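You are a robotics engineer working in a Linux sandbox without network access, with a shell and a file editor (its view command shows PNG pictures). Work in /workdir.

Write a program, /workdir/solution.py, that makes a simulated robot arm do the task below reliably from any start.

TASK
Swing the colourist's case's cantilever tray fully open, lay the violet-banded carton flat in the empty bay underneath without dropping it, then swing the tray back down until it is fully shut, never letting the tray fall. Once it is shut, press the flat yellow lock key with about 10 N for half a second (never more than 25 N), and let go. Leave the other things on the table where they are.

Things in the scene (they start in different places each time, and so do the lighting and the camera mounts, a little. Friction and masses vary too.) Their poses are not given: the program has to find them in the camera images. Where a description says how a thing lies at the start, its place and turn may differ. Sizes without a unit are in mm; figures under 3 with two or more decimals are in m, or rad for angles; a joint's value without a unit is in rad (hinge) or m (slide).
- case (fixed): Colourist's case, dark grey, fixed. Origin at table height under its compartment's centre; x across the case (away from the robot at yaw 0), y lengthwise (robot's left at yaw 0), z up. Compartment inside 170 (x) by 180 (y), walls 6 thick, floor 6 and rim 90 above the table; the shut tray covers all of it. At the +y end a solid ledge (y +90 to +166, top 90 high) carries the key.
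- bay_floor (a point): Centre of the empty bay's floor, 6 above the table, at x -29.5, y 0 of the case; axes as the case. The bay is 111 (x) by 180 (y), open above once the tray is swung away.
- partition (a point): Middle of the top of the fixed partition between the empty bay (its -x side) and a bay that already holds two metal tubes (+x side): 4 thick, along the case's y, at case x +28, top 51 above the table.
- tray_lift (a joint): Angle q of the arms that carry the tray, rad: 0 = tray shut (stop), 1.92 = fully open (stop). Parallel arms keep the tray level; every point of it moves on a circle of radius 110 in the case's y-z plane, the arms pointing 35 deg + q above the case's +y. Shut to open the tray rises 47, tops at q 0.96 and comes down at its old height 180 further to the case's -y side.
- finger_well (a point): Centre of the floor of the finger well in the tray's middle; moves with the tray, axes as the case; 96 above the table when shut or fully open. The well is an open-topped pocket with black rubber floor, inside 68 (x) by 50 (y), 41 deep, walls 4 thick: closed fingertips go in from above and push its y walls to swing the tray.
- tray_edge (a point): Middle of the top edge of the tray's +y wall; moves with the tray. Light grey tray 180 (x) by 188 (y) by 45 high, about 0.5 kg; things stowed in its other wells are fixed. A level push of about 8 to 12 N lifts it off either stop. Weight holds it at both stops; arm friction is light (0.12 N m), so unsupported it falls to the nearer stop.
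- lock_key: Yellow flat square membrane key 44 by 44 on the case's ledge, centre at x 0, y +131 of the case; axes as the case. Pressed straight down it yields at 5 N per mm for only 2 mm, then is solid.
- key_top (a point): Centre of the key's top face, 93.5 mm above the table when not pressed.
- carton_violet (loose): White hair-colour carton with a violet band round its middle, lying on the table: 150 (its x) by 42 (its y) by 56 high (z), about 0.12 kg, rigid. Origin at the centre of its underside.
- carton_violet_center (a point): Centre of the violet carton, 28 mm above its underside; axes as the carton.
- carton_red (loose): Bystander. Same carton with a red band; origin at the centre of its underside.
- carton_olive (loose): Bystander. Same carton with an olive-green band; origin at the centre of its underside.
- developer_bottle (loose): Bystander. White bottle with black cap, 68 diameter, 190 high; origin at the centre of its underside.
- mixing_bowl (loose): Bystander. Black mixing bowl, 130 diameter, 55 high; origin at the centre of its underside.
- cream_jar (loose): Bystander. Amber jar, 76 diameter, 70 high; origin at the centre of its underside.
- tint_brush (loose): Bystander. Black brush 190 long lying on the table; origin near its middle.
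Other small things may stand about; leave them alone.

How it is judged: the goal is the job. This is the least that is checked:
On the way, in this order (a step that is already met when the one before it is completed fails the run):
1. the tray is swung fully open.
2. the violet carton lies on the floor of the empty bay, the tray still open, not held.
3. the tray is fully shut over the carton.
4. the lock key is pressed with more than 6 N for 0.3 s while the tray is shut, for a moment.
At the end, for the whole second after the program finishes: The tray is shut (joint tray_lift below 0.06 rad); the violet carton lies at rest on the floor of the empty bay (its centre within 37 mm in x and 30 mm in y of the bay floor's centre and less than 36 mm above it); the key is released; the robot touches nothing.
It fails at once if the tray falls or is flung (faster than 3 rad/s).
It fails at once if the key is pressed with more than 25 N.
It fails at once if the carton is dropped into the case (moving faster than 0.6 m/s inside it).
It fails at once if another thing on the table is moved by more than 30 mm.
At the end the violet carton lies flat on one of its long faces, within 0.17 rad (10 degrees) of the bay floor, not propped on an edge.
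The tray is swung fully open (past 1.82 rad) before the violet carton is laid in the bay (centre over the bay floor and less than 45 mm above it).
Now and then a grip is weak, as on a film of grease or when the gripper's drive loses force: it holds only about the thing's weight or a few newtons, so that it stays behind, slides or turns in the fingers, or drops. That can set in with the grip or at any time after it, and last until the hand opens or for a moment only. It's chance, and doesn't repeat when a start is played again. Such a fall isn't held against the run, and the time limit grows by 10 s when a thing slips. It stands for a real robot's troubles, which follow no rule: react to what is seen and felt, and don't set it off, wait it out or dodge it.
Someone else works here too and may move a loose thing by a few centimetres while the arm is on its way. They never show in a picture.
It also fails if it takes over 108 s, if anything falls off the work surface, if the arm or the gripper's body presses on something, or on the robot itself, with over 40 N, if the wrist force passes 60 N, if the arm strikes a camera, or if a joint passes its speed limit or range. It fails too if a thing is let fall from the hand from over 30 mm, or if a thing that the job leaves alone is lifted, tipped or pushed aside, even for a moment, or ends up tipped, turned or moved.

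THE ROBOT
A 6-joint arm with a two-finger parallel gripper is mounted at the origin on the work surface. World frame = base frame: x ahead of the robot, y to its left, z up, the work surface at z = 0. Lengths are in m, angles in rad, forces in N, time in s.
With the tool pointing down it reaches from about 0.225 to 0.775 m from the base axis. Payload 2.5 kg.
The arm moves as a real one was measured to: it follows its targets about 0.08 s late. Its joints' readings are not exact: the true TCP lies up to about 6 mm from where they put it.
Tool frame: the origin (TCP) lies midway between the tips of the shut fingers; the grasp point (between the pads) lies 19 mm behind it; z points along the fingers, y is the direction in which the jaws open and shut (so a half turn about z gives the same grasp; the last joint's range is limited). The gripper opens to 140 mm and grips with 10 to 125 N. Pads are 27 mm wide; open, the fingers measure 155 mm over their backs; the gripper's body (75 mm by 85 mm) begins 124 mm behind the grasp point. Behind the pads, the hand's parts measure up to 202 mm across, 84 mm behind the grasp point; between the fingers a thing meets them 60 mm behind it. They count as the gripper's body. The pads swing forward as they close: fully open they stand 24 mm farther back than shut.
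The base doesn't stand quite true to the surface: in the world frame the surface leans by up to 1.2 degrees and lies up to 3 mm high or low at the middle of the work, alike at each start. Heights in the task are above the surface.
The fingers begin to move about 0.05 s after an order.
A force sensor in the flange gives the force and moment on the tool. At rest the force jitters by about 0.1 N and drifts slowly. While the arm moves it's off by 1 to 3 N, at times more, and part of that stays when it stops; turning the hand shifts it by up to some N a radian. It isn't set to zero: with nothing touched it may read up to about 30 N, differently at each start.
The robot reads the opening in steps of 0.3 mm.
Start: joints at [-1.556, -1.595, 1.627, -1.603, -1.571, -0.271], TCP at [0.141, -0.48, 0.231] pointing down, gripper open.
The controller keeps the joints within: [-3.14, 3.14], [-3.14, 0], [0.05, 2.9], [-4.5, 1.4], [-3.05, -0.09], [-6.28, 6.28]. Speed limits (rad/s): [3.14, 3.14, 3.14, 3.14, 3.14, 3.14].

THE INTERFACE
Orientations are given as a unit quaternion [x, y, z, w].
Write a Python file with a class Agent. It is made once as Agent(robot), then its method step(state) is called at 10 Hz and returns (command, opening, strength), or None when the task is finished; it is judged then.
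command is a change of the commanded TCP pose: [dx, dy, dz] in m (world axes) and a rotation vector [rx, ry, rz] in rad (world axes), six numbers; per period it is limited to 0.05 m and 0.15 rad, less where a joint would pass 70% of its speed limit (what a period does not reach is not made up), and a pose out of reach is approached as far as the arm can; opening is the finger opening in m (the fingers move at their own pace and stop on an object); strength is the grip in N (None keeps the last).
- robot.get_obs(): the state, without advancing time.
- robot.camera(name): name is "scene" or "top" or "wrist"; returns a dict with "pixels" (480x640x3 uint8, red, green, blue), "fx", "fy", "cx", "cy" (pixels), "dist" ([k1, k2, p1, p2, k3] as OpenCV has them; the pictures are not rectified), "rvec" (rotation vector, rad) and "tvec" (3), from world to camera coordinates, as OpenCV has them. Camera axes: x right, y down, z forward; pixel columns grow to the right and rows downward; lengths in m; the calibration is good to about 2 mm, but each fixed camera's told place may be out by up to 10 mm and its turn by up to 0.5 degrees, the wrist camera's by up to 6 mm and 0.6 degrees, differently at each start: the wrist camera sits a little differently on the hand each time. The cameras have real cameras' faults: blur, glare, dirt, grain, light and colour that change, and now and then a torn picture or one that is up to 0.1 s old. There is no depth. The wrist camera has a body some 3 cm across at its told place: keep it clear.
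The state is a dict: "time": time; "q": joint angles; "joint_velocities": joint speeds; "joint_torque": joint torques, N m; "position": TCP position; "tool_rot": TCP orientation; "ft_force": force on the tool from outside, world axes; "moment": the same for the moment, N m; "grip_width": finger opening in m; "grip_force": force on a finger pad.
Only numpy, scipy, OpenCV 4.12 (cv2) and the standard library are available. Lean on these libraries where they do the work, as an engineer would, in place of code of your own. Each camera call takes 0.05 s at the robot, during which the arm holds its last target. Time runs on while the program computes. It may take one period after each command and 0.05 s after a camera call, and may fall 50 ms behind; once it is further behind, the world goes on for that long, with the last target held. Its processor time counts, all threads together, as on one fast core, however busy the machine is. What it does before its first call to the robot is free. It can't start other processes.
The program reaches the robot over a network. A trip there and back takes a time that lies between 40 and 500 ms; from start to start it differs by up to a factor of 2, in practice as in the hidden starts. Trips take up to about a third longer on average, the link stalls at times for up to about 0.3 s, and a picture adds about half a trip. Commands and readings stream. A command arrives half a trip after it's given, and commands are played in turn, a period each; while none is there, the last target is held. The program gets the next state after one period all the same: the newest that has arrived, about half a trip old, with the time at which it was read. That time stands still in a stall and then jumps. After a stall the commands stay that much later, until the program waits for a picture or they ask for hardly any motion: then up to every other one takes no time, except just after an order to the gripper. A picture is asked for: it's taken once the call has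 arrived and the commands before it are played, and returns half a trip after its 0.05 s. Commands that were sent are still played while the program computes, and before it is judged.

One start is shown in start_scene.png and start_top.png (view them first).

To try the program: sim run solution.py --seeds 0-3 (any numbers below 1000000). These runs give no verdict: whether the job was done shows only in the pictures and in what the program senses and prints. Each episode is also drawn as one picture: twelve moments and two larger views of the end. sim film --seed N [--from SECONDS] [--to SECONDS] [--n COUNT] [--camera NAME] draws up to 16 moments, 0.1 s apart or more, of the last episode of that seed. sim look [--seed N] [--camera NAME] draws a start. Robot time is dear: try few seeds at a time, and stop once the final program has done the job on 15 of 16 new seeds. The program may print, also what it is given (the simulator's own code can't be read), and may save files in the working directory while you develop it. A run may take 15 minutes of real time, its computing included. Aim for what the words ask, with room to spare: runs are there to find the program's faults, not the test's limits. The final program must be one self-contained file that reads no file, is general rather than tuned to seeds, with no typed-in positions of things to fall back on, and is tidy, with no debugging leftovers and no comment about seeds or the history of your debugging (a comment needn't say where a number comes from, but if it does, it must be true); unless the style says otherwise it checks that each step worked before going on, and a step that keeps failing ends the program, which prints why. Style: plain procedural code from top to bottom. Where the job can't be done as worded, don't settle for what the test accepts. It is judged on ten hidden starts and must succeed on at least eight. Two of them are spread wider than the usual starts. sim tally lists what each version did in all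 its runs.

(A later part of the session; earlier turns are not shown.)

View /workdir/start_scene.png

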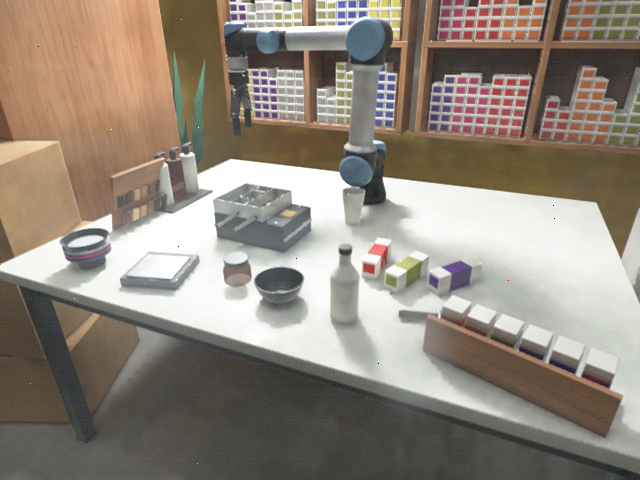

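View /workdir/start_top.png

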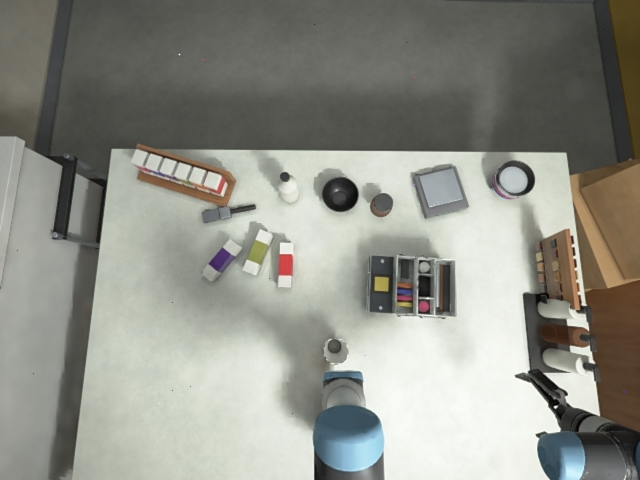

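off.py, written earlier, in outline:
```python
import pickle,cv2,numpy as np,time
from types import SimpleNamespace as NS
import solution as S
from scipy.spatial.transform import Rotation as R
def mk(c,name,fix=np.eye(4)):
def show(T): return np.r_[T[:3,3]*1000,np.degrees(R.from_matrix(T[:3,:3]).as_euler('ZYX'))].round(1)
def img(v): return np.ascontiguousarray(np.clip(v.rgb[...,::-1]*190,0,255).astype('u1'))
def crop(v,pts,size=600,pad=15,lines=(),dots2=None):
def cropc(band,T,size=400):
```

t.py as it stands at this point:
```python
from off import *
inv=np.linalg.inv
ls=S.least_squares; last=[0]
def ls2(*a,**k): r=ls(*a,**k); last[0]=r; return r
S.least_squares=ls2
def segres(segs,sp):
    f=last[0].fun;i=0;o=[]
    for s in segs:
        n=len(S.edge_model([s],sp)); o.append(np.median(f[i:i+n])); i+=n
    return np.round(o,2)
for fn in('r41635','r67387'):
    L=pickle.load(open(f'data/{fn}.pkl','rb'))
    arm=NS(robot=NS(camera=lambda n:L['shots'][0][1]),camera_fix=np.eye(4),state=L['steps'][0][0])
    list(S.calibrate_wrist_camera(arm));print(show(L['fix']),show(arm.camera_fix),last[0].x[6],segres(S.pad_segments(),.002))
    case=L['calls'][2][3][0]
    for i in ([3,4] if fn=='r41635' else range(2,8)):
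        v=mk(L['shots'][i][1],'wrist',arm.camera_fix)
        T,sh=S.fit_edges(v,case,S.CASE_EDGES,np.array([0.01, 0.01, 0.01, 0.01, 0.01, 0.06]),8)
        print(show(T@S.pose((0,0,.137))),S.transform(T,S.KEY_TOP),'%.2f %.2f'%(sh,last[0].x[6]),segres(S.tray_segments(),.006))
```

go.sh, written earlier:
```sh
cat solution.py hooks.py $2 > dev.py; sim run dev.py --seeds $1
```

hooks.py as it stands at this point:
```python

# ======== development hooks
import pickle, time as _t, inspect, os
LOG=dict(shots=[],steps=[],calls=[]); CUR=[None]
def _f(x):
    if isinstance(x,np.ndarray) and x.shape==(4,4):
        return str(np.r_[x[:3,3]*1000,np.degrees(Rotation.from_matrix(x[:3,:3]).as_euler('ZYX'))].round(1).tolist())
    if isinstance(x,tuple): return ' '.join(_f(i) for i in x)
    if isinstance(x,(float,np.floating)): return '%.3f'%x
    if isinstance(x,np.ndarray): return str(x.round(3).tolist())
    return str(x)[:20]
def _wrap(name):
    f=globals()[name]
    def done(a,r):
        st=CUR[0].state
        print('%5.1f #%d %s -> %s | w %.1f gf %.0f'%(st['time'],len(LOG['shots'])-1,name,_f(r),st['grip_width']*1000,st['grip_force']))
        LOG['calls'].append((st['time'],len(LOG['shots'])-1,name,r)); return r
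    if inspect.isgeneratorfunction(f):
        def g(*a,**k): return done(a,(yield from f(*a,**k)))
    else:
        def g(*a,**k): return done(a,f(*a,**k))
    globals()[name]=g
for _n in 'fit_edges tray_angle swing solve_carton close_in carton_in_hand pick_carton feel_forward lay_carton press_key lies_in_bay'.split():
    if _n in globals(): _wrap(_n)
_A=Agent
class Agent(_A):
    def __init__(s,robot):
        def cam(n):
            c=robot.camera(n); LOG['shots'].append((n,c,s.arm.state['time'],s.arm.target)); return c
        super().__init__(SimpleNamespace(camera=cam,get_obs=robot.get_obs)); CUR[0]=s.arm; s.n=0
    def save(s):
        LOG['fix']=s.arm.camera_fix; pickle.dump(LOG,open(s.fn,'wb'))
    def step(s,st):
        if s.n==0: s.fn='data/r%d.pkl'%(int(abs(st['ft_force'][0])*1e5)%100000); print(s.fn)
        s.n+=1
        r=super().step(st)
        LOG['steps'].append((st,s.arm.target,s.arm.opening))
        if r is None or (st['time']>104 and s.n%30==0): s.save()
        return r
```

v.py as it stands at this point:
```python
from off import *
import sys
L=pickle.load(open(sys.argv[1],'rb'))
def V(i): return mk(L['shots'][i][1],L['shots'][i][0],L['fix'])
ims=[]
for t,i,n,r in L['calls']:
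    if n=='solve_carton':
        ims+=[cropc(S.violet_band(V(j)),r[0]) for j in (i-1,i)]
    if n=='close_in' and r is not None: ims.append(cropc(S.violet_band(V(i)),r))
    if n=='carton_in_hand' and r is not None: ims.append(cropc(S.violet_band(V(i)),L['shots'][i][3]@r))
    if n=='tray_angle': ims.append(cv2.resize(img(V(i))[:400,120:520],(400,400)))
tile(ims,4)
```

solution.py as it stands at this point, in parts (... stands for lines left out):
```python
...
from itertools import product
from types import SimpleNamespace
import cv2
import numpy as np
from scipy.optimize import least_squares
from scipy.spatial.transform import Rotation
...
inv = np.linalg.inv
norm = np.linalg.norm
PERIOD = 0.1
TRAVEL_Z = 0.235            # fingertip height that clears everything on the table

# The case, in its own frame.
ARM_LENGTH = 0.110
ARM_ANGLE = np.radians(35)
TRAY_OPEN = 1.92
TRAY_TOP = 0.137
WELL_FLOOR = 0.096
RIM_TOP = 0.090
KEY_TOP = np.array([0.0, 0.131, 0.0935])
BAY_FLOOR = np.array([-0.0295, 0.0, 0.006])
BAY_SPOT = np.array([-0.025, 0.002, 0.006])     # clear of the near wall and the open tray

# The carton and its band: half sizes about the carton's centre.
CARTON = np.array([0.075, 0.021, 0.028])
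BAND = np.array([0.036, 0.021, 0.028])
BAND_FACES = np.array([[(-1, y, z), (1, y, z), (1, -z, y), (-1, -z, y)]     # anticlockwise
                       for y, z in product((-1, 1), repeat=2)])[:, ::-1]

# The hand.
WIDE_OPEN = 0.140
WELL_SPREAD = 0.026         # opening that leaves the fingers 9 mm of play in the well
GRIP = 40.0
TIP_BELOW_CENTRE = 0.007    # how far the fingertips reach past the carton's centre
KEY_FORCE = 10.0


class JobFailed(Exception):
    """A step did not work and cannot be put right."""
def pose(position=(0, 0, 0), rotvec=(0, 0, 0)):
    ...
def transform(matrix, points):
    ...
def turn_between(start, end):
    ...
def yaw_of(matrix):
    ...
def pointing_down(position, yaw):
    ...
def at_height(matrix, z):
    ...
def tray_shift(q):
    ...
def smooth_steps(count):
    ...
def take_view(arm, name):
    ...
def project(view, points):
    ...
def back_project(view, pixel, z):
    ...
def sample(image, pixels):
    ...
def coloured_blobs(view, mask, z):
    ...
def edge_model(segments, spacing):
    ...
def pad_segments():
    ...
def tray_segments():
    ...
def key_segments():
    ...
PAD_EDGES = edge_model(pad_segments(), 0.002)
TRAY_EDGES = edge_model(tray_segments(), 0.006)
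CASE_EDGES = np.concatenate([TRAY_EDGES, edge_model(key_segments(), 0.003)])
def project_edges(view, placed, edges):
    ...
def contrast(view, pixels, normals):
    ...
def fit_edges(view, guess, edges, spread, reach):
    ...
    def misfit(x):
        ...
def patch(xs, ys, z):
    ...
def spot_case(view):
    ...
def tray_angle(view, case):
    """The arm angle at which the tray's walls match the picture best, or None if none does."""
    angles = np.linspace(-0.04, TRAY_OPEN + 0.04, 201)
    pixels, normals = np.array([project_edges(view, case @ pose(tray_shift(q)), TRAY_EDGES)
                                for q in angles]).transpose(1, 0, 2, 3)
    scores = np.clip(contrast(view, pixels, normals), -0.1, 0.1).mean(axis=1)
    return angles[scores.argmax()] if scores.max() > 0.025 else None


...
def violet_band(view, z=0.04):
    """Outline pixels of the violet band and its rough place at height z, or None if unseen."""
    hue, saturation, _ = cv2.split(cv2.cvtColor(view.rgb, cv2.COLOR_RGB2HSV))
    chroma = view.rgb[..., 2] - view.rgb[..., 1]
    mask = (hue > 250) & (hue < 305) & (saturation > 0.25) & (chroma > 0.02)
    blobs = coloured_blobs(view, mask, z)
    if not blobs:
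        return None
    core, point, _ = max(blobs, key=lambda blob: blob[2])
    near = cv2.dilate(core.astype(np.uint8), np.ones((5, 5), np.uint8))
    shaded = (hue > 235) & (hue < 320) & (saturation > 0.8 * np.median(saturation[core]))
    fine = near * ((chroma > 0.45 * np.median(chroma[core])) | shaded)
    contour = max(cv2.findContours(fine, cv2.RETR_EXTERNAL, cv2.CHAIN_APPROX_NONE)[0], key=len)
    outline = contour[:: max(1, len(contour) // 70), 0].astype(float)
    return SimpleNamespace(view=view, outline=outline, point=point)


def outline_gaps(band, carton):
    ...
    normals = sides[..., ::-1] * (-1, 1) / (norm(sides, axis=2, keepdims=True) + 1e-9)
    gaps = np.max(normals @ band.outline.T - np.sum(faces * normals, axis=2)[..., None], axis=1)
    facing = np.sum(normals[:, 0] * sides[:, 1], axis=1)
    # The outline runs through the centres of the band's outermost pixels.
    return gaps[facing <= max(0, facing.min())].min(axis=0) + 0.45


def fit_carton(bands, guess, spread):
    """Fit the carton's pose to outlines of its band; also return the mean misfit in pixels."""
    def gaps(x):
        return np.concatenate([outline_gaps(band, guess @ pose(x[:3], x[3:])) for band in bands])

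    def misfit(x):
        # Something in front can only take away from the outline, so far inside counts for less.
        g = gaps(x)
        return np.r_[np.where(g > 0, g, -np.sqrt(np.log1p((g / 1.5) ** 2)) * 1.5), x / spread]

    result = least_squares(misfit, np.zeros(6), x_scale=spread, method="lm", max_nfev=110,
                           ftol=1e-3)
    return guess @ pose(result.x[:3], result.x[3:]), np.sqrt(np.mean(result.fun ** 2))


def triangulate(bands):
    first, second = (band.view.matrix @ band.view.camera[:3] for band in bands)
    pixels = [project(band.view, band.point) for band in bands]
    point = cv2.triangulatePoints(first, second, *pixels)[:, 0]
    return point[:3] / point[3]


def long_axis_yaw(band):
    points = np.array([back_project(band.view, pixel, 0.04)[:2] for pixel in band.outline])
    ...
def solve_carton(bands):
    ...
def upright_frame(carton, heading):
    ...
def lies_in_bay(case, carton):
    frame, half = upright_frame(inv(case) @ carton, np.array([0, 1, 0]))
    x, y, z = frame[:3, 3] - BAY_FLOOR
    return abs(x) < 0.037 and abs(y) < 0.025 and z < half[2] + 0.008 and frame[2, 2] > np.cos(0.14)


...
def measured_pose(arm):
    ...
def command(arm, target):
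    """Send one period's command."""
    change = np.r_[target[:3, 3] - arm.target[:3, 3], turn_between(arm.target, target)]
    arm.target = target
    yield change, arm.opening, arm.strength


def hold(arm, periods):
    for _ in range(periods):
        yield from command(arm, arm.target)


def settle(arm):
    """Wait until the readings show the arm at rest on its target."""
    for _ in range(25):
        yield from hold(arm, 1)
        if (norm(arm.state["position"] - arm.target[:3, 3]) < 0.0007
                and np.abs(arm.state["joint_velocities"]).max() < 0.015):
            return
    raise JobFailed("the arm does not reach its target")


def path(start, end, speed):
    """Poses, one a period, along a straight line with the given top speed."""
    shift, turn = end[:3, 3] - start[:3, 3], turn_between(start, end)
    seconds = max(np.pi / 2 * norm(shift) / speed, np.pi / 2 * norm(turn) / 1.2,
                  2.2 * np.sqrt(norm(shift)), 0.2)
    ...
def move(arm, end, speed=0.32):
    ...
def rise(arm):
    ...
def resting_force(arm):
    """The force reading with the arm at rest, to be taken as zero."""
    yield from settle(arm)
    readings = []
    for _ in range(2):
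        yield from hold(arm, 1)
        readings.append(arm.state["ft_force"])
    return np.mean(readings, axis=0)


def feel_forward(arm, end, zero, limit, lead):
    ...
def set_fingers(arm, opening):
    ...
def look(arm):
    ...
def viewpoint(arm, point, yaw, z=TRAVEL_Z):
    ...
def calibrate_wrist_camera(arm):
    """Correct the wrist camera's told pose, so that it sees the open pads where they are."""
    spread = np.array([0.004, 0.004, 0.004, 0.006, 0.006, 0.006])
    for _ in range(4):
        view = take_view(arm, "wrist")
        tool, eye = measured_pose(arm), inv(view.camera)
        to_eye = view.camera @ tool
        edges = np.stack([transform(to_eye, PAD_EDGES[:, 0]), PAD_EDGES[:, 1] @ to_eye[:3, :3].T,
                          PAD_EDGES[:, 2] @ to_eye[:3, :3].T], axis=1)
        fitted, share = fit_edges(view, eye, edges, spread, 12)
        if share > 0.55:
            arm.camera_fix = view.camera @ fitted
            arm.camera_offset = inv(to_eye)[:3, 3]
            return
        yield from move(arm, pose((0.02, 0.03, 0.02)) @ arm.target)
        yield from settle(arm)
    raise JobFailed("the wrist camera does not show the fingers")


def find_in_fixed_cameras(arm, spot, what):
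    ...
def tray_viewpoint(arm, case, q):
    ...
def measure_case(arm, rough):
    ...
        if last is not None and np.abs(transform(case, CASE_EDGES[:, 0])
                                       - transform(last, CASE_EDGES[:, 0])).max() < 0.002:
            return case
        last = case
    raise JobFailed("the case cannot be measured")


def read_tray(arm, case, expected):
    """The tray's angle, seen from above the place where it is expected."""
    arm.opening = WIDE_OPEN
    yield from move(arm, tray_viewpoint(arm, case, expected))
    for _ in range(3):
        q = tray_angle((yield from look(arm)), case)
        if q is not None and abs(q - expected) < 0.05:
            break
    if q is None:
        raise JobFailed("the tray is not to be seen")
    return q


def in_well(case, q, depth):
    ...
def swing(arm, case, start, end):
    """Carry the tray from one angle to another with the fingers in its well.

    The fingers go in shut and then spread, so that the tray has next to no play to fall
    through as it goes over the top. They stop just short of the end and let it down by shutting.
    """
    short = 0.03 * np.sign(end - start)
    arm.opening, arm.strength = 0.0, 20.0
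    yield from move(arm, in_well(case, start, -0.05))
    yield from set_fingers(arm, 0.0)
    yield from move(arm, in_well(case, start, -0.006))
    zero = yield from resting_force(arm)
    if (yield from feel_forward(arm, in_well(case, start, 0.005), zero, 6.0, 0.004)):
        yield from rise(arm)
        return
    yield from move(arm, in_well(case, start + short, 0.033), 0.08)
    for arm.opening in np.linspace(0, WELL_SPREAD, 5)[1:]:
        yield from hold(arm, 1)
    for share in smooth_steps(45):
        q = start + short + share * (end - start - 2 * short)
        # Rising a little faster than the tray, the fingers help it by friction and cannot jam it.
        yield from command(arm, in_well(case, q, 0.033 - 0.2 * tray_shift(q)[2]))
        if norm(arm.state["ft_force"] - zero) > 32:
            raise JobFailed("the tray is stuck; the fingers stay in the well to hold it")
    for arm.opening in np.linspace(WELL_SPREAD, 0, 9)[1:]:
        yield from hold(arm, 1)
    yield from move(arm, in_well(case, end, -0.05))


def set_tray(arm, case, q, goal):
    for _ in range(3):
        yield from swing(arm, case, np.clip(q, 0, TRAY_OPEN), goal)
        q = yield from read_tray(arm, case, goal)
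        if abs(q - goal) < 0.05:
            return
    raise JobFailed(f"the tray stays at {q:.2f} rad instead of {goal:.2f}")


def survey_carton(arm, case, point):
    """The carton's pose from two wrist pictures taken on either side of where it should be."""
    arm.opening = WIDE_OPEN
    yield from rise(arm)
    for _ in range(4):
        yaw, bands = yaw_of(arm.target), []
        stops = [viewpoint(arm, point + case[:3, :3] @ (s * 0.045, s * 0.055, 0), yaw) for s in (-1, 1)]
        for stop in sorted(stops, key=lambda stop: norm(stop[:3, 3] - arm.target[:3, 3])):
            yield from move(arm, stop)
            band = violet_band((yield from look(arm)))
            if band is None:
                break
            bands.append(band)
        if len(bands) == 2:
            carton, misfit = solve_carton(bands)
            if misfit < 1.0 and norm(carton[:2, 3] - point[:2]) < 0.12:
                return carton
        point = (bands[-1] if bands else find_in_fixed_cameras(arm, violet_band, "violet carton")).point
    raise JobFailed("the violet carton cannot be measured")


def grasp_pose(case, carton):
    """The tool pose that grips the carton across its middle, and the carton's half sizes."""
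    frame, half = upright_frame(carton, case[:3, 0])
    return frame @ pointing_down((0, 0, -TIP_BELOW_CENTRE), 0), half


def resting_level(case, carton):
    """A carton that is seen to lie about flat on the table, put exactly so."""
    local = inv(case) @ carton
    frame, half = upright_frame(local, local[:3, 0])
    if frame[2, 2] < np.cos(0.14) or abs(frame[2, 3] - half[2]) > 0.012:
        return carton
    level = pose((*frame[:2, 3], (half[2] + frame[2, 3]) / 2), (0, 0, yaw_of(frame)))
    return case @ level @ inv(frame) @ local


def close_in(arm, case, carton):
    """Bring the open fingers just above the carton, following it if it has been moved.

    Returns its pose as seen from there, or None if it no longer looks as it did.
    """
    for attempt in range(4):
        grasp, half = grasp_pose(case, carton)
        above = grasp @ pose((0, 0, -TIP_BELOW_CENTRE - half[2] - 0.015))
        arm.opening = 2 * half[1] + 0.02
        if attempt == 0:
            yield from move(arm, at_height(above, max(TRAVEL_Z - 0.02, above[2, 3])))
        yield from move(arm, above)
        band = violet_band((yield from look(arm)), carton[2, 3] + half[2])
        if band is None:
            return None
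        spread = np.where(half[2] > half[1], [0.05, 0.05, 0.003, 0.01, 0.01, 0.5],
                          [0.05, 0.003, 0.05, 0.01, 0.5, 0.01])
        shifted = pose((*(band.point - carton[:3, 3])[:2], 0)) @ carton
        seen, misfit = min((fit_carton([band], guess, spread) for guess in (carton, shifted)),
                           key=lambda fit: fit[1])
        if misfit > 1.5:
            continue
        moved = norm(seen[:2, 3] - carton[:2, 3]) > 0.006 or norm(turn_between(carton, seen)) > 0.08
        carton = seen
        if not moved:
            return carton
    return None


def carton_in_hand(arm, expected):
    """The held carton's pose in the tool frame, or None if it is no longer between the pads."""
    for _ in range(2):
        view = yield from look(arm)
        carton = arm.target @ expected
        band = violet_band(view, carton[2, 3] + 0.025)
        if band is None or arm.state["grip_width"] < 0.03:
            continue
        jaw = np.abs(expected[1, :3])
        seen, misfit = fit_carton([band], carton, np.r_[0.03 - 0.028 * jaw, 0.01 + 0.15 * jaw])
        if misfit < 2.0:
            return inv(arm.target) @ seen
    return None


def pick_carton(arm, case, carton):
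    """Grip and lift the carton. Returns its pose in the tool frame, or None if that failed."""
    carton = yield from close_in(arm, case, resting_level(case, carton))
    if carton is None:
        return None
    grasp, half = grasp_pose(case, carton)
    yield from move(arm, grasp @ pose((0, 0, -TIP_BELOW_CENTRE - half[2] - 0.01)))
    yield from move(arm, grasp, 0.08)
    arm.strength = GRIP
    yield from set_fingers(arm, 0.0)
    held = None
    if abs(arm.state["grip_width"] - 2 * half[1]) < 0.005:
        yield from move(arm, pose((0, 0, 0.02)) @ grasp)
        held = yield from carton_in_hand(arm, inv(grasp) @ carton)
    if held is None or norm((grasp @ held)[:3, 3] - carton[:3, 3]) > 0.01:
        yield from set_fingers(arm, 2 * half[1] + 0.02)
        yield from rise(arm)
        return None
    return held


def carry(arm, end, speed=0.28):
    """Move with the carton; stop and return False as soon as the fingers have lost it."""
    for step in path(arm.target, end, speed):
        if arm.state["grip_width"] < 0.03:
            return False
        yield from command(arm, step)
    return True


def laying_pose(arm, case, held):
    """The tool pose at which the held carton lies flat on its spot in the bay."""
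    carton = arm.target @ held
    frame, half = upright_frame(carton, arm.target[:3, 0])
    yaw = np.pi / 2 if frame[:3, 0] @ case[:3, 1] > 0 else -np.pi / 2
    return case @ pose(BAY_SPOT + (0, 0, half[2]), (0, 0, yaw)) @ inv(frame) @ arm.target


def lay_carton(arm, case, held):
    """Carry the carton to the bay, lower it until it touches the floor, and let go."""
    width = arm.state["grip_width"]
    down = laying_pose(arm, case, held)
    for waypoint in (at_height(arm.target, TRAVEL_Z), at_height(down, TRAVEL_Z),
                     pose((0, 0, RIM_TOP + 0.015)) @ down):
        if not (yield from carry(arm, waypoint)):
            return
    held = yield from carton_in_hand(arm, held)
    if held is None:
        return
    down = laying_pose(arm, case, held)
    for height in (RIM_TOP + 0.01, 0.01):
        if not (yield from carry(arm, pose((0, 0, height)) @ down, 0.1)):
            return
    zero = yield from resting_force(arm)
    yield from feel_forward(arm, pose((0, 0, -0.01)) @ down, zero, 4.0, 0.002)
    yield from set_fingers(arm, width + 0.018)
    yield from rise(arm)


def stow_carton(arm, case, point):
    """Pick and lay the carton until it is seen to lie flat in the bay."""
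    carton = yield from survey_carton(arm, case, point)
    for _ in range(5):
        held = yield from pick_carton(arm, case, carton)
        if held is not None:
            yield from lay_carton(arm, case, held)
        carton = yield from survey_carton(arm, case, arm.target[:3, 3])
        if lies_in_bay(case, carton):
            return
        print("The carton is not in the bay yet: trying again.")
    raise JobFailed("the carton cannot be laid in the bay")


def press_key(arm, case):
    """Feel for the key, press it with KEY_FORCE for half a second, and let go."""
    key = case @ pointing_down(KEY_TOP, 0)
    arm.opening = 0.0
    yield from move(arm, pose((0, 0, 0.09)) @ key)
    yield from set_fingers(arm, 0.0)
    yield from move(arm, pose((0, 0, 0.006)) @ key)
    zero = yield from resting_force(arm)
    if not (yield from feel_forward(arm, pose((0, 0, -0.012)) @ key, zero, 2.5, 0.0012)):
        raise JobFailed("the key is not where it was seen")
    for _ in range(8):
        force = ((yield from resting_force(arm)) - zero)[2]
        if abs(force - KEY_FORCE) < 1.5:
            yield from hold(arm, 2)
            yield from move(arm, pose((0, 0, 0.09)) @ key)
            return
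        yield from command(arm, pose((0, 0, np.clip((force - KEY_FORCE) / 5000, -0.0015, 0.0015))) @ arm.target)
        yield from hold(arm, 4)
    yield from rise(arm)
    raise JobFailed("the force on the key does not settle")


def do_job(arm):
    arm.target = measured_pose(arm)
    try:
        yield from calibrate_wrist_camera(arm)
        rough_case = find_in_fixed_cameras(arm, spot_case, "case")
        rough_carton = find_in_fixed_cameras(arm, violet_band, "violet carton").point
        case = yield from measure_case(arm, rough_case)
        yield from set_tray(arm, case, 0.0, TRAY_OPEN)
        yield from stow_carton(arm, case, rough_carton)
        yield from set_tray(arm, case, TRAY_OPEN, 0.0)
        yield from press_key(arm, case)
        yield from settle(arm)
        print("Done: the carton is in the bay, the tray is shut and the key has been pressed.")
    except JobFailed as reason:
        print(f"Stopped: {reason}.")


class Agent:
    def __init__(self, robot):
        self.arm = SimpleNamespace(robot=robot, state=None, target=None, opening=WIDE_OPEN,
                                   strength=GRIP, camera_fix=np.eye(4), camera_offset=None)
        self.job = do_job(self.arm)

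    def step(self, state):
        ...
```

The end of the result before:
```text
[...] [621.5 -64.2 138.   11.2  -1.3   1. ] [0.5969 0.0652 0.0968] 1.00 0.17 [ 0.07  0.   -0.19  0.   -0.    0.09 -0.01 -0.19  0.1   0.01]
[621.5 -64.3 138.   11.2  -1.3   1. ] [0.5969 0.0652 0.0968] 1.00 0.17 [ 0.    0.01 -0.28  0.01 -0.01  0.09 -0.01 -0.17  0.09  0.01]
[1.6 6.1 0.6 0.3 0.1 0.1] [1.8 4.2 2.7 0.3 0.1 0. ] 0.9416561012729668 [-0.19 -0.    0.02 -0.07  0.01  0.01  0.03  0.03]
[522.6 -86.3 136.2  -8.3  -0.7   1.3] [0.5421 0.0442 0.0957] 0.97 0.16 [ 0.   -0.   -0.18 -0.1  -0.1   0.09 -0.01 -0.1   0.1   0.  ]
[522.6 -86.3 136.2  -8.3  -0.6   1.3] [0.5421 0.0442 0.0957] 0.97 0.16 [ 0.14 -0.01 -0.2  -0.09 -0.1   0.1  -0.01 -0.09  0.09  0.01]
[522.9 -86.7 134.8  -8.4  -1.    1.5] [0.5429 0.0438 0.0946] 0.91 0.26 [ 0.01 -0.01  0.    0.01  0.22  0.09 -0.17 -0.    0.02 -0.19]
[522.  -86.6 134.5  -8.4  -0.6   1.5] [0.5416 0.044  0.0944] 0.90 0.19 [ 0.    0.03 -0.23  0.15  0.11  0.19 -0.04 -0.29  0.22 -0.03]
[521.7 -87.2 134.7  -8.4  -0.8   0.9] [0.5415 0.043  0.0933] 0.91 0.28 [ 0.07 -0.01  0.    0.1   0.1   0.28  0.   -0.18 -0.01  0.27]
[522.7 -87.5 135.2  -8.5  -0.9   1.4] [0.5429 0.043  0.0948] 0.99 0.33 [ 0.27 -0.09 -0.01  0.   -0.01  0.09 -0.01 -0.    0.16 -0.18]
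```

```bash
cd /workdir; cat > t.py <<'E'
from off import *
L=pickle.load(open('data/r41635.pkl','rb'))
arm=NS(robot=NS(camera=lambda n:L['shots'][0][1]),camera_fix=np.eye(4),state=L['steps'][0][0])
list(S.calibrate_wrist_camera(arm))
def V(i): return mk(L['shots'][i][1],L['shots'][i][0],arm.camera_fix)
B={i:S.violet_band(V(i)) for i in range(6,11)}
for h,d in ((.036,0),(.036,.0005),(.036,.001),(.0365,.0005),(.0375,.0005),(.0375,.001)):
    S.BAND[:]=h,.021+d,.028+d; t=time.time()
    T,m=S.solve_carton([B[6],B[7]]); print(h,d,show(T),m)
    T,m=S.fit_carton([B[6],B[7],B[8]],T,np.array([.03,.03,.03,.1,.1,.5])); print('  3v',show(T),m, show(np.linalg.inv(S.pose((0,0,-.02))@L['shots'][9][3])@T))
    for i in (9,10):
        e=S.pointing_down((0,0,-.007),0); tool=L['shots'][i][3];jaw=np.array([0,1,0])
        H,m=S.fit_carton([B[i]],tool@e,np.r_[0.03 - 0.028 * jaw, 0.01 + 0.15 * jaw]); print('   ',show(np.linalg.inv(tool)@H),m)
E
python3 t.py
```

```text
0.036 0 [555.5 239.1  35.2  91.7  -1.3  -1. ] 0.46417069003762906
  3v [554.9 238.8  37.5  92.2  -1.   -1.6] 0.6057364967168042 [  2.8   0.9 -13.8  -0.8   0.3 179.1]
    [   3.7   -0.1  -15.1    0.4    1.3 -179.8] 0.6236549862948864
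    [   5.4   -0.4  -17.     0.7    3.2 -180. ] 0.9439306608207398
0.036 0.0005 [555.5 239.2  33.9  91.9  -1.2  -1.1] 0.5250681857871712
  3v [554.9 238.4  36.1  92.2  -0.4  -1.6] 0.6647260415344709 [  2.4   0.9 -12.4  -0.9  -0.2 179.2]
    [   1.2   -0.2  -10.8    0.3   -1.4 -179.8] 0.630282733708317
    [  2.7  -0.5 -12.4   0.7   0.4 180. ] 0.9059320891963399
0.036 0.001 [555.5 239.2  32.5  91.7  -1.3  -1.2] 0.6118633001610471
  3v [554.8 238.1  34.8  92.3  -0.   -1.3] 0.761080420558207 [  2.1   0.8 -11.   -1.   -0.6 179.5]
    [  -1.5   -0.3   -6.7    0.2   -4.4 -179.8] 0.6494359607229147
    [ -0.1  -0.6  -8.    0.7  -2.5 179.9] 0.8754786661453422
0.0365 0.0005 [555.6 239.3  32.6  91.6  -1.5  -1. ] 0.5131295770911004
  3v [554.9 239.   35.6  92.2  -2.1  -1.6] 0.6732983691274658 [  3.    0.9 -11.8  -0.8   1.4 179.2]
    [   1.6   -0.2  -10.5    0.4    0.2 -179.8] 0.6237747918644786
    [  3.3  -0.5 -12.3   0.7   2.1 180. ] 0.9273479013853027
0.0375 0.0005 [555.8 237.5  29.9  91.1   3.2  -1.1] 0.5714252850855449
  3v [554.9 240.   34.5  92.1  -5.5  -1.6] 0.7442113400848052 [  4.    0.8 -10.7  -0.7   4.8 179.2]
    [   2.5   -0.3  -10.     0.5    3.1 -179.8] 0.6282427568370353
    [   4.3   -0.5  -12.3    0.8    5.1 -180. ] 0.974032824226144
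0.0375 0.001 [555.5 240.3  29.1  91.8  -4.2  -1. ] 0.6384568958434762
  3v [554.7 239.8  33.   92.2  -5.1  -1.2] 0.8150983014081692 [  3.8   0.7  -9.2  -0.8   4.5 179.6]
    [  -0.    -0.4   -5.6    0.4    0.6 -179.8] 0.6232268759126568
    [  1.7  -0.6  -7.6   0.7   2.6 180. ] 0.9339580303757887
```

```bash
cd /workdir; python3 - <<'E'
s=open('solution.py').read()
def rep(a,b):
    global s
    assert s.count(a)==1,(a,s.count(a)); s=s.replace(a,b)
def block(a,b,new):
    global s
    i=s.index(a); j=s.index(b,i); s=s[:i]+new+s[j:]
rep("BAND = np.array([0.036, 0.021, 0.028])","BAND = np.array([0.036, 0.0215, 0.0285])")
rep("GRIP = 40.0","GRIP = 20.0                 # light, so that the carton gives way in the fingers if it is knocked")
rep("WELL_FLOOR = 0.096\n","")
rep("WELL_SPREAD = 0.026 ","WELL_DEPTH = 0.028          # only the thin ends of the fingers go in\nWELL_SPREAD = 0.026 ")
rep('''# The carton and its band''','''# Lower and upper corners of the walls, the ledge, the partition with the tubes and the open tray.
OPEN_CASE_SOLIDS = np.array([[(-97, -96, 0), (-85, 166, 90)], [(85, -96, 0), (97, 166, 90)],
                             [(-91, 90, 0), (91, 166, 94)], [(26, -90, 0), (85, 90, 51)],
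                             [(-97, -274, 0), (97, -86, 137)]]) / 1000

# The carton and its band''')
rep("if share > 0.55:","if share > 0.7:")
rep("np.linspace(-0.04, TRAY_OPEN + 0.04, 201)","np.arange(-0.12, TRAY_OPEN + 0.12, 0.01)")
rep("(hue > 250) & (hue < 305) & (saturation > 0.25)","(hue > 252) & (hue < 305) & (saturation > 0.32)")
block("def fit_carton","def triangulate",'''def fit_carton(bands, guess, spread):
    """Fit the carton's pose to outlines of its band; also return the mean misfit in pixels.

    spread is as for fit_edges; the seventh unknown is by how much blur widens the outline.
    """
    spread = np.r_[spread, 0.3]

    def misfit(x):
        carton = guess @ pose(x[:3], x[3:6])
        gaps = np.concatenate([outline_gaps(band, carton) for band in bands]) - x[6]
        # Something in front can only take away from the outline, so far inside counts for less.
        inside = -1.5 * np.sqrt(np.log1p((gaps / 1.5) ** 2))
        return np.r_[np.where(gaps > 0, gaps, inside), x / spread]

    result = least_squares(misfit, np.zeros(7), x_scale=spread, method="lm", max_nfev=120, ftol=1e-3)
    return guess @ pose(result.x[:3], result.x[3:6]), np.sqrt(np.mean(result.fun ** 2))


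''')
rep("abs(x) < 0.037 and abs(y) < 0.025 and z < half[2] + 0.008 and frame[2, 2] > np.cos(0.14)","abs(x) < 0.042 and abs(y) < 0.03 and z < half[2] + 0.012 and frame[2, 2] > np.cos(0.15)")
block("def settle","def path",'''def settle(arm):
    """Wait until every command has been played and the readings come from the arm at rest."""
    yield from hold(arm, 2)
    arm.robot.camera("wrist")       # returns only once the commands before it are played
    played = arm.robot.get_obs()["time"]
    while arm.state["time"] <= played:
        yield from hold(arm, 1)


''')
rep('''    yield from settle(arm)
    readings = []
    for _ in range(2):
        yield from hold(arm, 1)
        readings.append(arm.state["ft_force"])
    return np.mean(readings, axis=0)
''','''    yield from settle(arm)
    return arm.state["ft_force"]
''')
rep('''"""The force reading with the arm at rest, to be taken as zero."""''','''"""The force reading once the arm has come to rest."""''')
rep("abs(q - expected) < 0.05:","tray_is_at(q, expected):")
rep("if abs(q - goal) < 0.05:","if tray_is_at(q, goal):")
rep('''def read_tray(''','''def tray_is_at(q, stop):
    return q > TRAY_OPEN - 0.08 if stop == TRAY_OPEN else q < 0.05


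def read_tray(''')
rep('arm.opening, arm.strength = 0.0, 20.0','arm.opening = 0.0')
rep("yield change, arm.opening, arm.strength","yield change, arm.opening, GRIP")
rep("                                   strength=GRIP, camera_fix","                                   camera_fix")
rep("in_well(case, start, -0.006))","in_well(case, start, -0.005))")
rep("in_well(case, start, 0.005), zero, 6.0, 0.004","in_well(case, start, 0.004), zero, 6.0, 0.003")
rep("start + short, 0.033)","start + short, WELL_DEPTH)")
rep("q, 0.033 - 0.2","q, WELL_DEPTH - 0.2")
block("def grasp_pose","def resting_level",'''def hand_clears_case(case, tool, opening):
    """Whether the fingers and their knuckles stay off the open case at this pose."""
    outline = ((0.0135, 0, 0), (0.0135, 0.0075, 0), (0.0135, 0.014, -0.035), (0.019, 0.031, -0.07))
    points = [(a * x, b * (opening / 2 + y), z) for x, y, z in outline
              for a, b in product((-1, 0, 1), (-1, 1))]
    points = transform(inv(case) @ tool, points)[:, None]
    inside = (points > OPEN_CASE_SOLIDS[:, 0] - 0.002) & (points < OPEN_CASE_SOLIDS[:, 1] + 0.002)
    return not inside.all(axis=2).any()


def plan_grasp(case, carton):
    """A grip across the carton, as near its middle and as deep as the case leaves room for.

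    Gives the tool pose, the opening to come in with, the carton's width, how far the tips
    reach below its top, and its pose in the tool frame once the fingers have squared it up.
    """
    frame, half = upright_frame(inv(case) @ carton, np.array([1, 0, 0]))
    yaw, pitch, roll = Rotation.from_matrix(frame[:3, :3]).as_euler("ZYX")
    if abs(pitch) > 1.1:
        raise JobFailed("the violet carton stands on its end")
    squared = case @ frame @ pose(rotvec=(-roll, 0, 0))
    lean = pose(rotvec=(0, np.clip(pitch, -0.65, 0.65) - pitch, 0))
    span = 2 * (half[1] * np.cos(roll) + half[2] * abs(np.sin(roll)))
    for depth, along, play in product((TIP_BELOW_CENTRE, -0.004, -0.013),
                                      (0, 0.02, -0.02, 0.04, -0.04), (0.018, 0.01)):
        tool = squared @ pose((along, 0, -depth)) @ lean @ pointing_down((0, 0, 0), 0)
        if hand_clears_case(case, tool, span + play):
            return SimpleNamespace(tool=tool, opening=span + play, width=2 * half[1],
                                   overlap=half[2] + depth,
                                   held=inv(tool) @ squared @ inv(case @ frame) @ carton)
    raise JobFailed("the violet carton lies where the fingers cannot get round it")


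''')
block("def close_in","def stow_carton",'''def close_in(arm, case, carton):
    """Bring the open fingers just above the carton, following it if it has been moved.

    Returns the grip to take from there, or None if the carton no longer looks as it did.
    """
    for attempt in range(4):
        grasp = plan_grasp(case, carton)
        above = grasp.tool @ pose((0, 0, -grasp.overlap - 0.016))
        arm.opening = grasp.opening
        if attempt == 0:
            yield from move(arm, at_height(above, max(TRAVEL_Z - 0.02, above[2, 3] + 0.02)))
        yield from move(arm, above)
        band = violet_band((yield from look(arm)), carton[2, 3] + 0.025)
        if band is None:
            return None
        vertical = np.abs(carton[2, :3]) == np.abs(carton[2, :3]).max()
        spread = np.r_[np.where(vertical, 0.001, 0.05), np.where(vertical, 0.5, 0.005)]
        shifted = pose((*(band.point - carton[:3, 3])[:2], 0)) @ carton
        seen, misfit = min((fit_carton([band], guess, spread) for guess in (carton, shifted)),
                           key=lambda fit: fit[1])
        if misfit > 1.8:
            continue
        if not differs(carton, seen):
            return plan_grasp(case, seen)
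        carton = seen
    return None


def differs(first, second):
    """Whether two poses of the carton are further apart than the camera's error explains."""
    return norm(first[:3, 3] - second[:3, 3]) > 0.007 or norm(turn_between(first, second)) > 0.09


def carton_in_hand(arm, expected):
    """The held carton's pose in the tool frame, or None if it is no longer between the pads."""
    jaw = np.abs(expected[1, :3]) > 0.7
    spread = np.r_[0.003, np.where(jaw, 0.001, 0.02)[1:], np.where(jaw, 0.1, 0.01)]
    for _ in range(2):
        view = yield from look(arm)
        carton = arm.target @ expected
        band = violet_band(view, carton[2, 3] + 0.025)
        if band is None or arm.robot.get_obs()["grip_width"] < 0.03:
            continue
        seen, misfit = fit_carton([band], carton, spread)
        if misfit < 2.5:
            return inv(arm.target) @ seen if differs(carton, seen) else expected
    return None


def pick_carton(arm, case, carton):
    """Grip and lift the carton. Returns its pose in the tool frame, or None if that failed."""
    grasp = yield from close_in(arm, case, resting_level(case, carton))
    if grasp is None:
        return None
    yield from move(arm, grasp.tool, 0.09)
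    yield from set_fingers(arm, 0.0)
    if abs(arm.state["grip_width"] - grasp.width) < 0.005:
        yield from move(arm, pose((0, 0, 0.02)) @ grasp.tool)
        held = yield from carton_in_hand(arm, grasp.held)
        firm = arm.robot.get_obs()["grip_force"] > GRIP / 2
        if held is not None and firm and not differs(held, grasp.held):
            return held
        print("The grip does not hold the carton: putting it down.")
        if held is not None:
            lifted = ((arm.target @ held) - (grasp.tool @ grasp.held))[2, 3]
            yield from move(arm, pose((0, 0, -np.clip(lifted - 0.004, 0, 0.016))) @ arm.target)
    yield from set_fingers(arm, grasp.opening)
    yield from move(arm, arm.target @ pose((0, 0, -0.06)))
    return None


def carry(arm, end, speed=0.3):
    """Move with the carton; stop and return False as soon as the fingers have lost it."""
    for step in path(arm.target, end, speed):
        if arm.state["grip_width"] < 0.03:
            return False
        yield from command(arm, step)
    return True


def laying_pose(arm, case, held):
    """The tool pose that has the held carton flat on its spot, and the tips' depth below its top."""
    frame, half = upright_frame(arm.target @ held, arm.target[:3, 0])
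    yaw = np.pi / 2 if frame[:3, 0] @ case[:3, 1] > 0 else -np.pi / 2
    tool_on_carton = inv(frame) @ arm.target
    return (case @ pose(BAY_SPOT + (0, 0, half[2]), (0, 0, yaw)) @ tool_on_carton,
            half[2] - tool_on_carton[2, 3])


def lay_carton(arm, case, held):
    """Carry the carton to the bay, lower it until the floor bears it, and let go.

    Returns early if the carton is lost on the way.
    """
    def above(height):
        return case @ pose((0, 0, height)) @ inv(case) @ down

    down, overlap = laying_pose(arm, case, held)
    cruise = max(TRAVEL_Z, arm.target[2, 3] + 0.05)
    for waypoint in (at_height(arm.target, cruise), at_height(down, cruise), above(RIM_TOP + 0.025)):
        if not (yield from carry(arm, waypoint)):
            return
    held = yield from carton_in_hand(arm, held)
    if held is not None:
        down, overlap = laying_pose(arm, case, held)
    if norm(turn_between(arm.target, down)) > 0.02:
        yield from carry(arm, above(RIM_TOP + 0.025))
    if not (yield from carry(arm, above(overlap + 0.005), 0.12)):
        return
    zero = yield from resting_force(arm)
    width = arm.state["grip_width"]
    if width < 0.03:
        return
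    # Had the carton just slipped out, the shut fingers would meet its top on this stretch.
    if not (yield from feel_forward(arm, above(overlap - 0.003), zero, 7.0, 0.0025)):
        yield from carry(arm, above(min(0.006, overlap - 0.003)), 0.06)
        yield from feel_forward(arm, above(-0.012), zero, 6.0, 0.002)
    yield from set_fingers(arm, width + 0.014)
    yield from move(arm, arm.target @ pose((0, 0, -0.07)))


''')
rep('''    arm.opening = WIDE_OPEN
    yield from rise(arm)
    for _ in range(4):''','''    yield from rise(arm)
    arm.opening = WIDE_OPEN
    for _ in range(4):''')
block("    for _ in range(8):\n        force","def do_job",'''    for _ in range(8):
        force = ((yield from resting_force(arm)) - zero)[2]
        if abs(force - KEY_FORCE) < 1.5:
            yield from hold(arm, 1)
            yield from move(arm, pose((0, 0, 0.09)) @ key)
            return
        # The key and the arm give together about 5 N per mm.
        step = np.clip((force - KEY_FORCE) / 5000, -0.0014, 0.0014)
        yield from command(arm, pose((0, 0, step)) @ arm.target)
        yield from hold(arm, 1)
    yield from rise(arm)
    raise JobFailed("the force on the key does not settle")


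''')
open('solution.py','w').write(s)
E
sed -i 's/if isinstance(x,tuple)/if isinstance(x,SimpleNamespace): return _f(x.tool@x.held)+" op %.0f ov %.0f"%(x.opening*1e3,x.overlap*1e3)\n    if isinstance(x,tuple)/' hooks.py
sed -i 's/ims.append(cropc(S.violet_band(V(i)),r))/ims.append(cropc(S.violet_band(V(i)),r.tool@r.held))/' v.py
bash go.sh 1-3
```

```text
seed 1: ran (73.88 s)
  peaks (forces smoothed over 0.04 s; joint_speed as a share of its limit): {'wrist_N': 39.39, 'joint_speed': 0.45}
  printed:
    data/r41635.pkl
      0.0 #0 fit_edges -> [163.5, -549.5, 455.5, -163.4, -0.0, 166.7] 1.000 | w 140.1 gf 0
      3.7 #3 fit_edges -> [623.9, -61.4, 1.1, 11.2, -1.2, 0.9] 0.996 | w 140.1 gf 0
      4.2 #4 fit_edges -> [624.0, -61.4, 1.1, 11.2, -1.3, 0.9] 0.996 | w 140.1 gf 0
      7.5 #5 feel_forward -> False | w 0.0 gf 0
     14.4 #5 swing -> None | w 0.0 gf 0
     15.5 #6 tray_angle -> 1.960 | w 140.1 gf 0
     19.6 #8 solve_carton -> [555.4, 239.2, 33.6, 91.9, -1.5, -0.8] 0.544 | w 140.1 gf 0
     22.9 #9 close_in -> [554.1, 238.0, 34.6, 92.2, -0.9, -1.1] op 60 ov 35 | w 60.0 gf 0
     25.1 #10 carton_in_hand -> [-0.0, -0.0, -7.0, 0.0, 0.0, 180.0] | w 41.4 gf 20
     25.1 #10 pick_carton -> [-0.0, -0.0, -7.0, 0.0, 0.0, 180.0] | w 41.4 gf 20
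     29.1 #11 carton_in_hand -> [11.7, -2.1, -21.1, -0.4, 11.9, 179.7] | w 41.1 gf 26
     31.4 #12 feel_forward -> True | w 41.1 gf 35
     32.3 #12 lay_carton -> None | w 55.0 gf 0
     35.2 #14 solve_carton -> [602.8, -78.0, 72.3, 100.5, 34.3, -0.7] 0.450 | w 140.1 gf 0
     35.2 #14 lies_in_bay -> False | w 140.1 gf 0
    The carton is not in the bay yet: trying again.
     45.5 #16 close_in -> [601.8, -69.9, 77.7, 99.5, 34.3, -1.5] op 60 ov 35 | w 60.6 gf 0
     47.7 #17 carton_in_hand -> [12.8, -0.5, -25.5, -0.5, 12.5, 179.9] | w 41.1 gf 24
    The grip does not hold the carton: putting it down.
     49.1 #17 pick_carton -> None | w 60.3 gf 0
     52.4 #19 solve_carton -> [606.2, -82.2, 33.6, 100.6, -0.1, -0.8] 0.353 | w 140.1 gf 0
     52.4 #19 lies_in_bay -> True | w 140.1 gf 0
     57.0 #20 feel_forward -> False | w 0.0 gf 0
     63.9 #20 swing -> None | w 0.0 gf 0
     64.9 #21 tray_angle -> 0.010 | w 140.1 gf 0
     69.2 #22 feel_forward -> True | w -0.0 gf 2
     72.0 #25 press_key -> None | w 0.0 gf 0
    Done: the carton is in the bay, the tray is shut and the key has been pressed.
seed 2: ran (66.38 s, 0.12 s of it while the program computed)
  peaks (forces smoothed over 0.04 s; joint_speed as a share of its limit): {'wrist_N': 14.61, 'joint_speed': 0.33}; upsets: ['carton_violet was moved 19 mm at 22.0 s']
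  printed:
    data/r67387.pkl
      0.0 #0 fit_edges -> [157.7, -549.1, 453.7, -163.9, -0.2, 166.8] 1.000 | w 140.1 gf 0
      3.5 #3 fit_edges -> [524.6, -83.5, -0.7, -8.3, -0.7, 1.2] 0.974 | w 140.1 gf 0
      4.0 #4 fit_edges -> [524.5, -83.5, -0.8, -8.3, -0.6, 1.3] 0.974 | w 140.1 gf 0
      7.2 #5 feel_forward -> False | w 0.0 gf 0
     14.1 #5 swing -> None | w 0.0 gf 0
     15.2 #6 tray_angle -> 1.970 | w 140.1 gf 0
     19.8 #8 solve_carton -> [560.7, 347.9, 41.8, 108.5, -2.0, 1.4] 0.582 | w 140.1 gf 0
     24.9 #12 close_in -> None | w 60.0 gf 0
     24.9 #12 pick_carton -> None | w 60.0 gf 0
     28.3 #14 solve_carton -> [579.4, 338.5, 39.6, 109.8, 0.1, -4.3] 0.496 | w 140.1 gf 0
     28.3 #14 lies_in_bay -> False | w 140.1 gf 0
    The carton is not in the bay yet: trying again.
     30.6 #15 close_in -> [576.7, 335.8, 37.9, 109.8, -0.9, -1.1] op 60 ov 35 | w 60.0 gf 0
     32.8 #16 carton_in_hand -> [-4.7, 0.7, 0.5, -179.5, 4.5, -179.9] | w 41.4 gf 21
    The grip does not hold the carton: putting it down.
     34.2 #16 pick_carton -> None | w 60.0 gf 0
     37.4 #18 solve_carton -> [575.9, 336.7, 39.2, 108.7, 0.7, -0.6] 0.430 | w 140.1 gf 0
     37.4 #18 lies_in_bay -> False | w 140.1 gf 0
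    The carton is not in the bay yet: trying again.
     39.6 #19 close_in -> [574.0, 335.5, 37.4, 110.1, -0.9, -1.1] op 60 ov 35 | w 60.0 gf 0
     41.9 #20 carton_in_hand -> [-4.4, 0.7, 0.1, -179.5, 3.4, -179.9] | w 41.4 gf 21
    The grip does not hold the carton: putting it down.
     43.3 #20 pick_carton -> None | w 60.0 gf 0
     46.5 #22 solve_carton -> [573.8, 335.8, 38.8, 109.0, 1.8, 1.0] 0.406 | w 140.1 gf 0
     46.5 #22 lies_in_bay -> False | w 140.1 gf 0
    The carton is not in the bay yet: trying again.
     48.8 #23 close_in -> [572.4, 335.7, 37.3, 109.2, -0.9, -1.1] op 60 ov 35 | w 60.0 gf 0
     51.0 #24 carton_in_hand -> [-4.6, 0.7, -0.2, -179.5, 4.6, -180.0] | w 41.4 gf 20
    The grip does not hold the carton: putting it down.
     52.4 #24 pick_carton -> None | w 60.0 gf 0
     55.6 #26 solve_carton -> [571.2, 336.2, 38.5, 108.4, 1.2, 1.0] 0.403 | w 140.1 gf 0
     55.6 #26 lies_in_bay -> False | w 140.1 gf 0
    The carton is not in the bay yet: trying again.
     57.9 #27 close_in -> [569.7, 335.5, 37.3, 108.9, -1.0, -1.1] op 60 ov 35 | w 60.0 gf 0
     60.1 #28 carton_in_hand -> [-4.8, 0.7, 0.5, -179.6, 4.8, -180.0] | w 41.4 gf 21
    The grip does not hold the carton: putting it down.
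     61.5 #28 pick_carton -> None | w 60.0 gf 0
     64.7 #30 solve_carton -> [570.0, 336.4, 37.2, 108.0, -0.3, -1.2] 0.435 | w 140.1 gf 0
     64.7 #30 lies_in_bay -> False | w 140.1 gf 0
    The carton is not in the bay yet: trying again.
    Stopped: the carton cannot be laid in the bay.
seed 3: ran (71.15 s)
  peaks (forces smoothed over 0.04 s; joint_speed as a share of its limit): {'wrist_N': 42.22, 'joint_speed': 0.39}; upsets: ['carton_violet was moved 25 mm at 18.5 s']
  printed:
    data/r4718.pkl
      0.0 #0 fit_edges -> [159.8, -553.2, 457.2, -163.6, 0.0, 166.8] 1.000 | w 140.1 gf 0
      3.5 #3 fit_edges -> [478.8, -86.6, -1.6, -5.5, -0.8, 1.4] 0.914 | w 140.1 gf 0
      4.2 #4 fit_edges -> [478.8, -86.6, -1.6, -5.6, -0.8, 1.3] 0.918 | w 140.1 gf 0
      7.8 #5 feel_forward -> False | w 0.0 gf 0
     14.7 #5 swing -> None | w 0.0 gf 0
     15.8 #6 tray_angle -> 1.970 | w 140.1 gf 0
     20.9 #8 solve_carton -> [396.5, 431.9, 37.9, 63.2, -3.7, -0.4] 0.581 | w 140.1 gf 0
     24.0 #9 close_in -> [396.5, 428.7, 37.4, 62.5, -1.4, -0.3] op 60 ov 35 | w 60.0 gf 0
     26.4 #10 carton_in_hand -> [4.9, 1.6, -13.4, -0.6, 6.2, -179.7] | w 41.4 gf 20
    The grip does not hold the carton: putting it down.
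     27.9 #10 pick_carton -> None | w 60.0 gf 0
     31.0 #12 solve_carton -> [400.2, 426.7, 39.0, 63.3, -2.1, -12.3] 0.508 | w 140.1 gf 0
     31.0 #12 lies_in_bay -> False | w 140.1 gf 0
    The carton is not in the bay yet: trying again.
     33.4 #13 close_in -> [400.9, 425.9, 39.4, 64.4, -1.7, -0.3] op 71 ov 35 | w 70.6 gf 0
     35.8 #14 carton_in_hand -> [-0.0, -0.0, -7.0, 0.0, 0.0, 180.0] | w 41.4 gf 20
     35.8 #14 pick_carton -> [-0.0, -0.0, -7.0, 0.0, 0.0, 180.0] | w 41.4 gf 20
     40.8 #15 carton_in_hand -> [5.7, 1.1, -13.3, 0.2, 6.3, -179.6] | w 41.4 gf 20
     44.2 #16 feel_forward -> False | w 41.4 gf 20
     45.1 #16 feel_forward -> True | w 41.4 gf 21
     46.0 #16 lay_carton -> None | w 55.3 gf 0
     49.2 #18 solve_carton -> [451.6, -91.8, 34.1, 83.9, -0.7, -1.1] 0.275 | w 140.1 gf 0
     49.2 #18 lies_in_bay -> True | w 140.1 gf 0
     54.1 #19 feel_forward -> False | w 0.0 gf 0
     61.0 #19 swing -> None | w 0.0 gf 0
     62.1 #20 tray_angle -> -0.000 | w 140.1 gf 0
     66.9 #21 feel_forward -> True | w 0.0 gf 2
     69.1 #23 press_key -> None | w 0.0 gf 0
    Done: the carton is in the bay, the tray is shut and the key has been pressed.
seed 1 drawn, picture: /workdir/pics/film_7_1.png
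seed 2 drawn, picture: /workdir/pics/film_7_2.png
seed 3 drawn, picture: /workdir/pics/film_7_3.png
3 run
```

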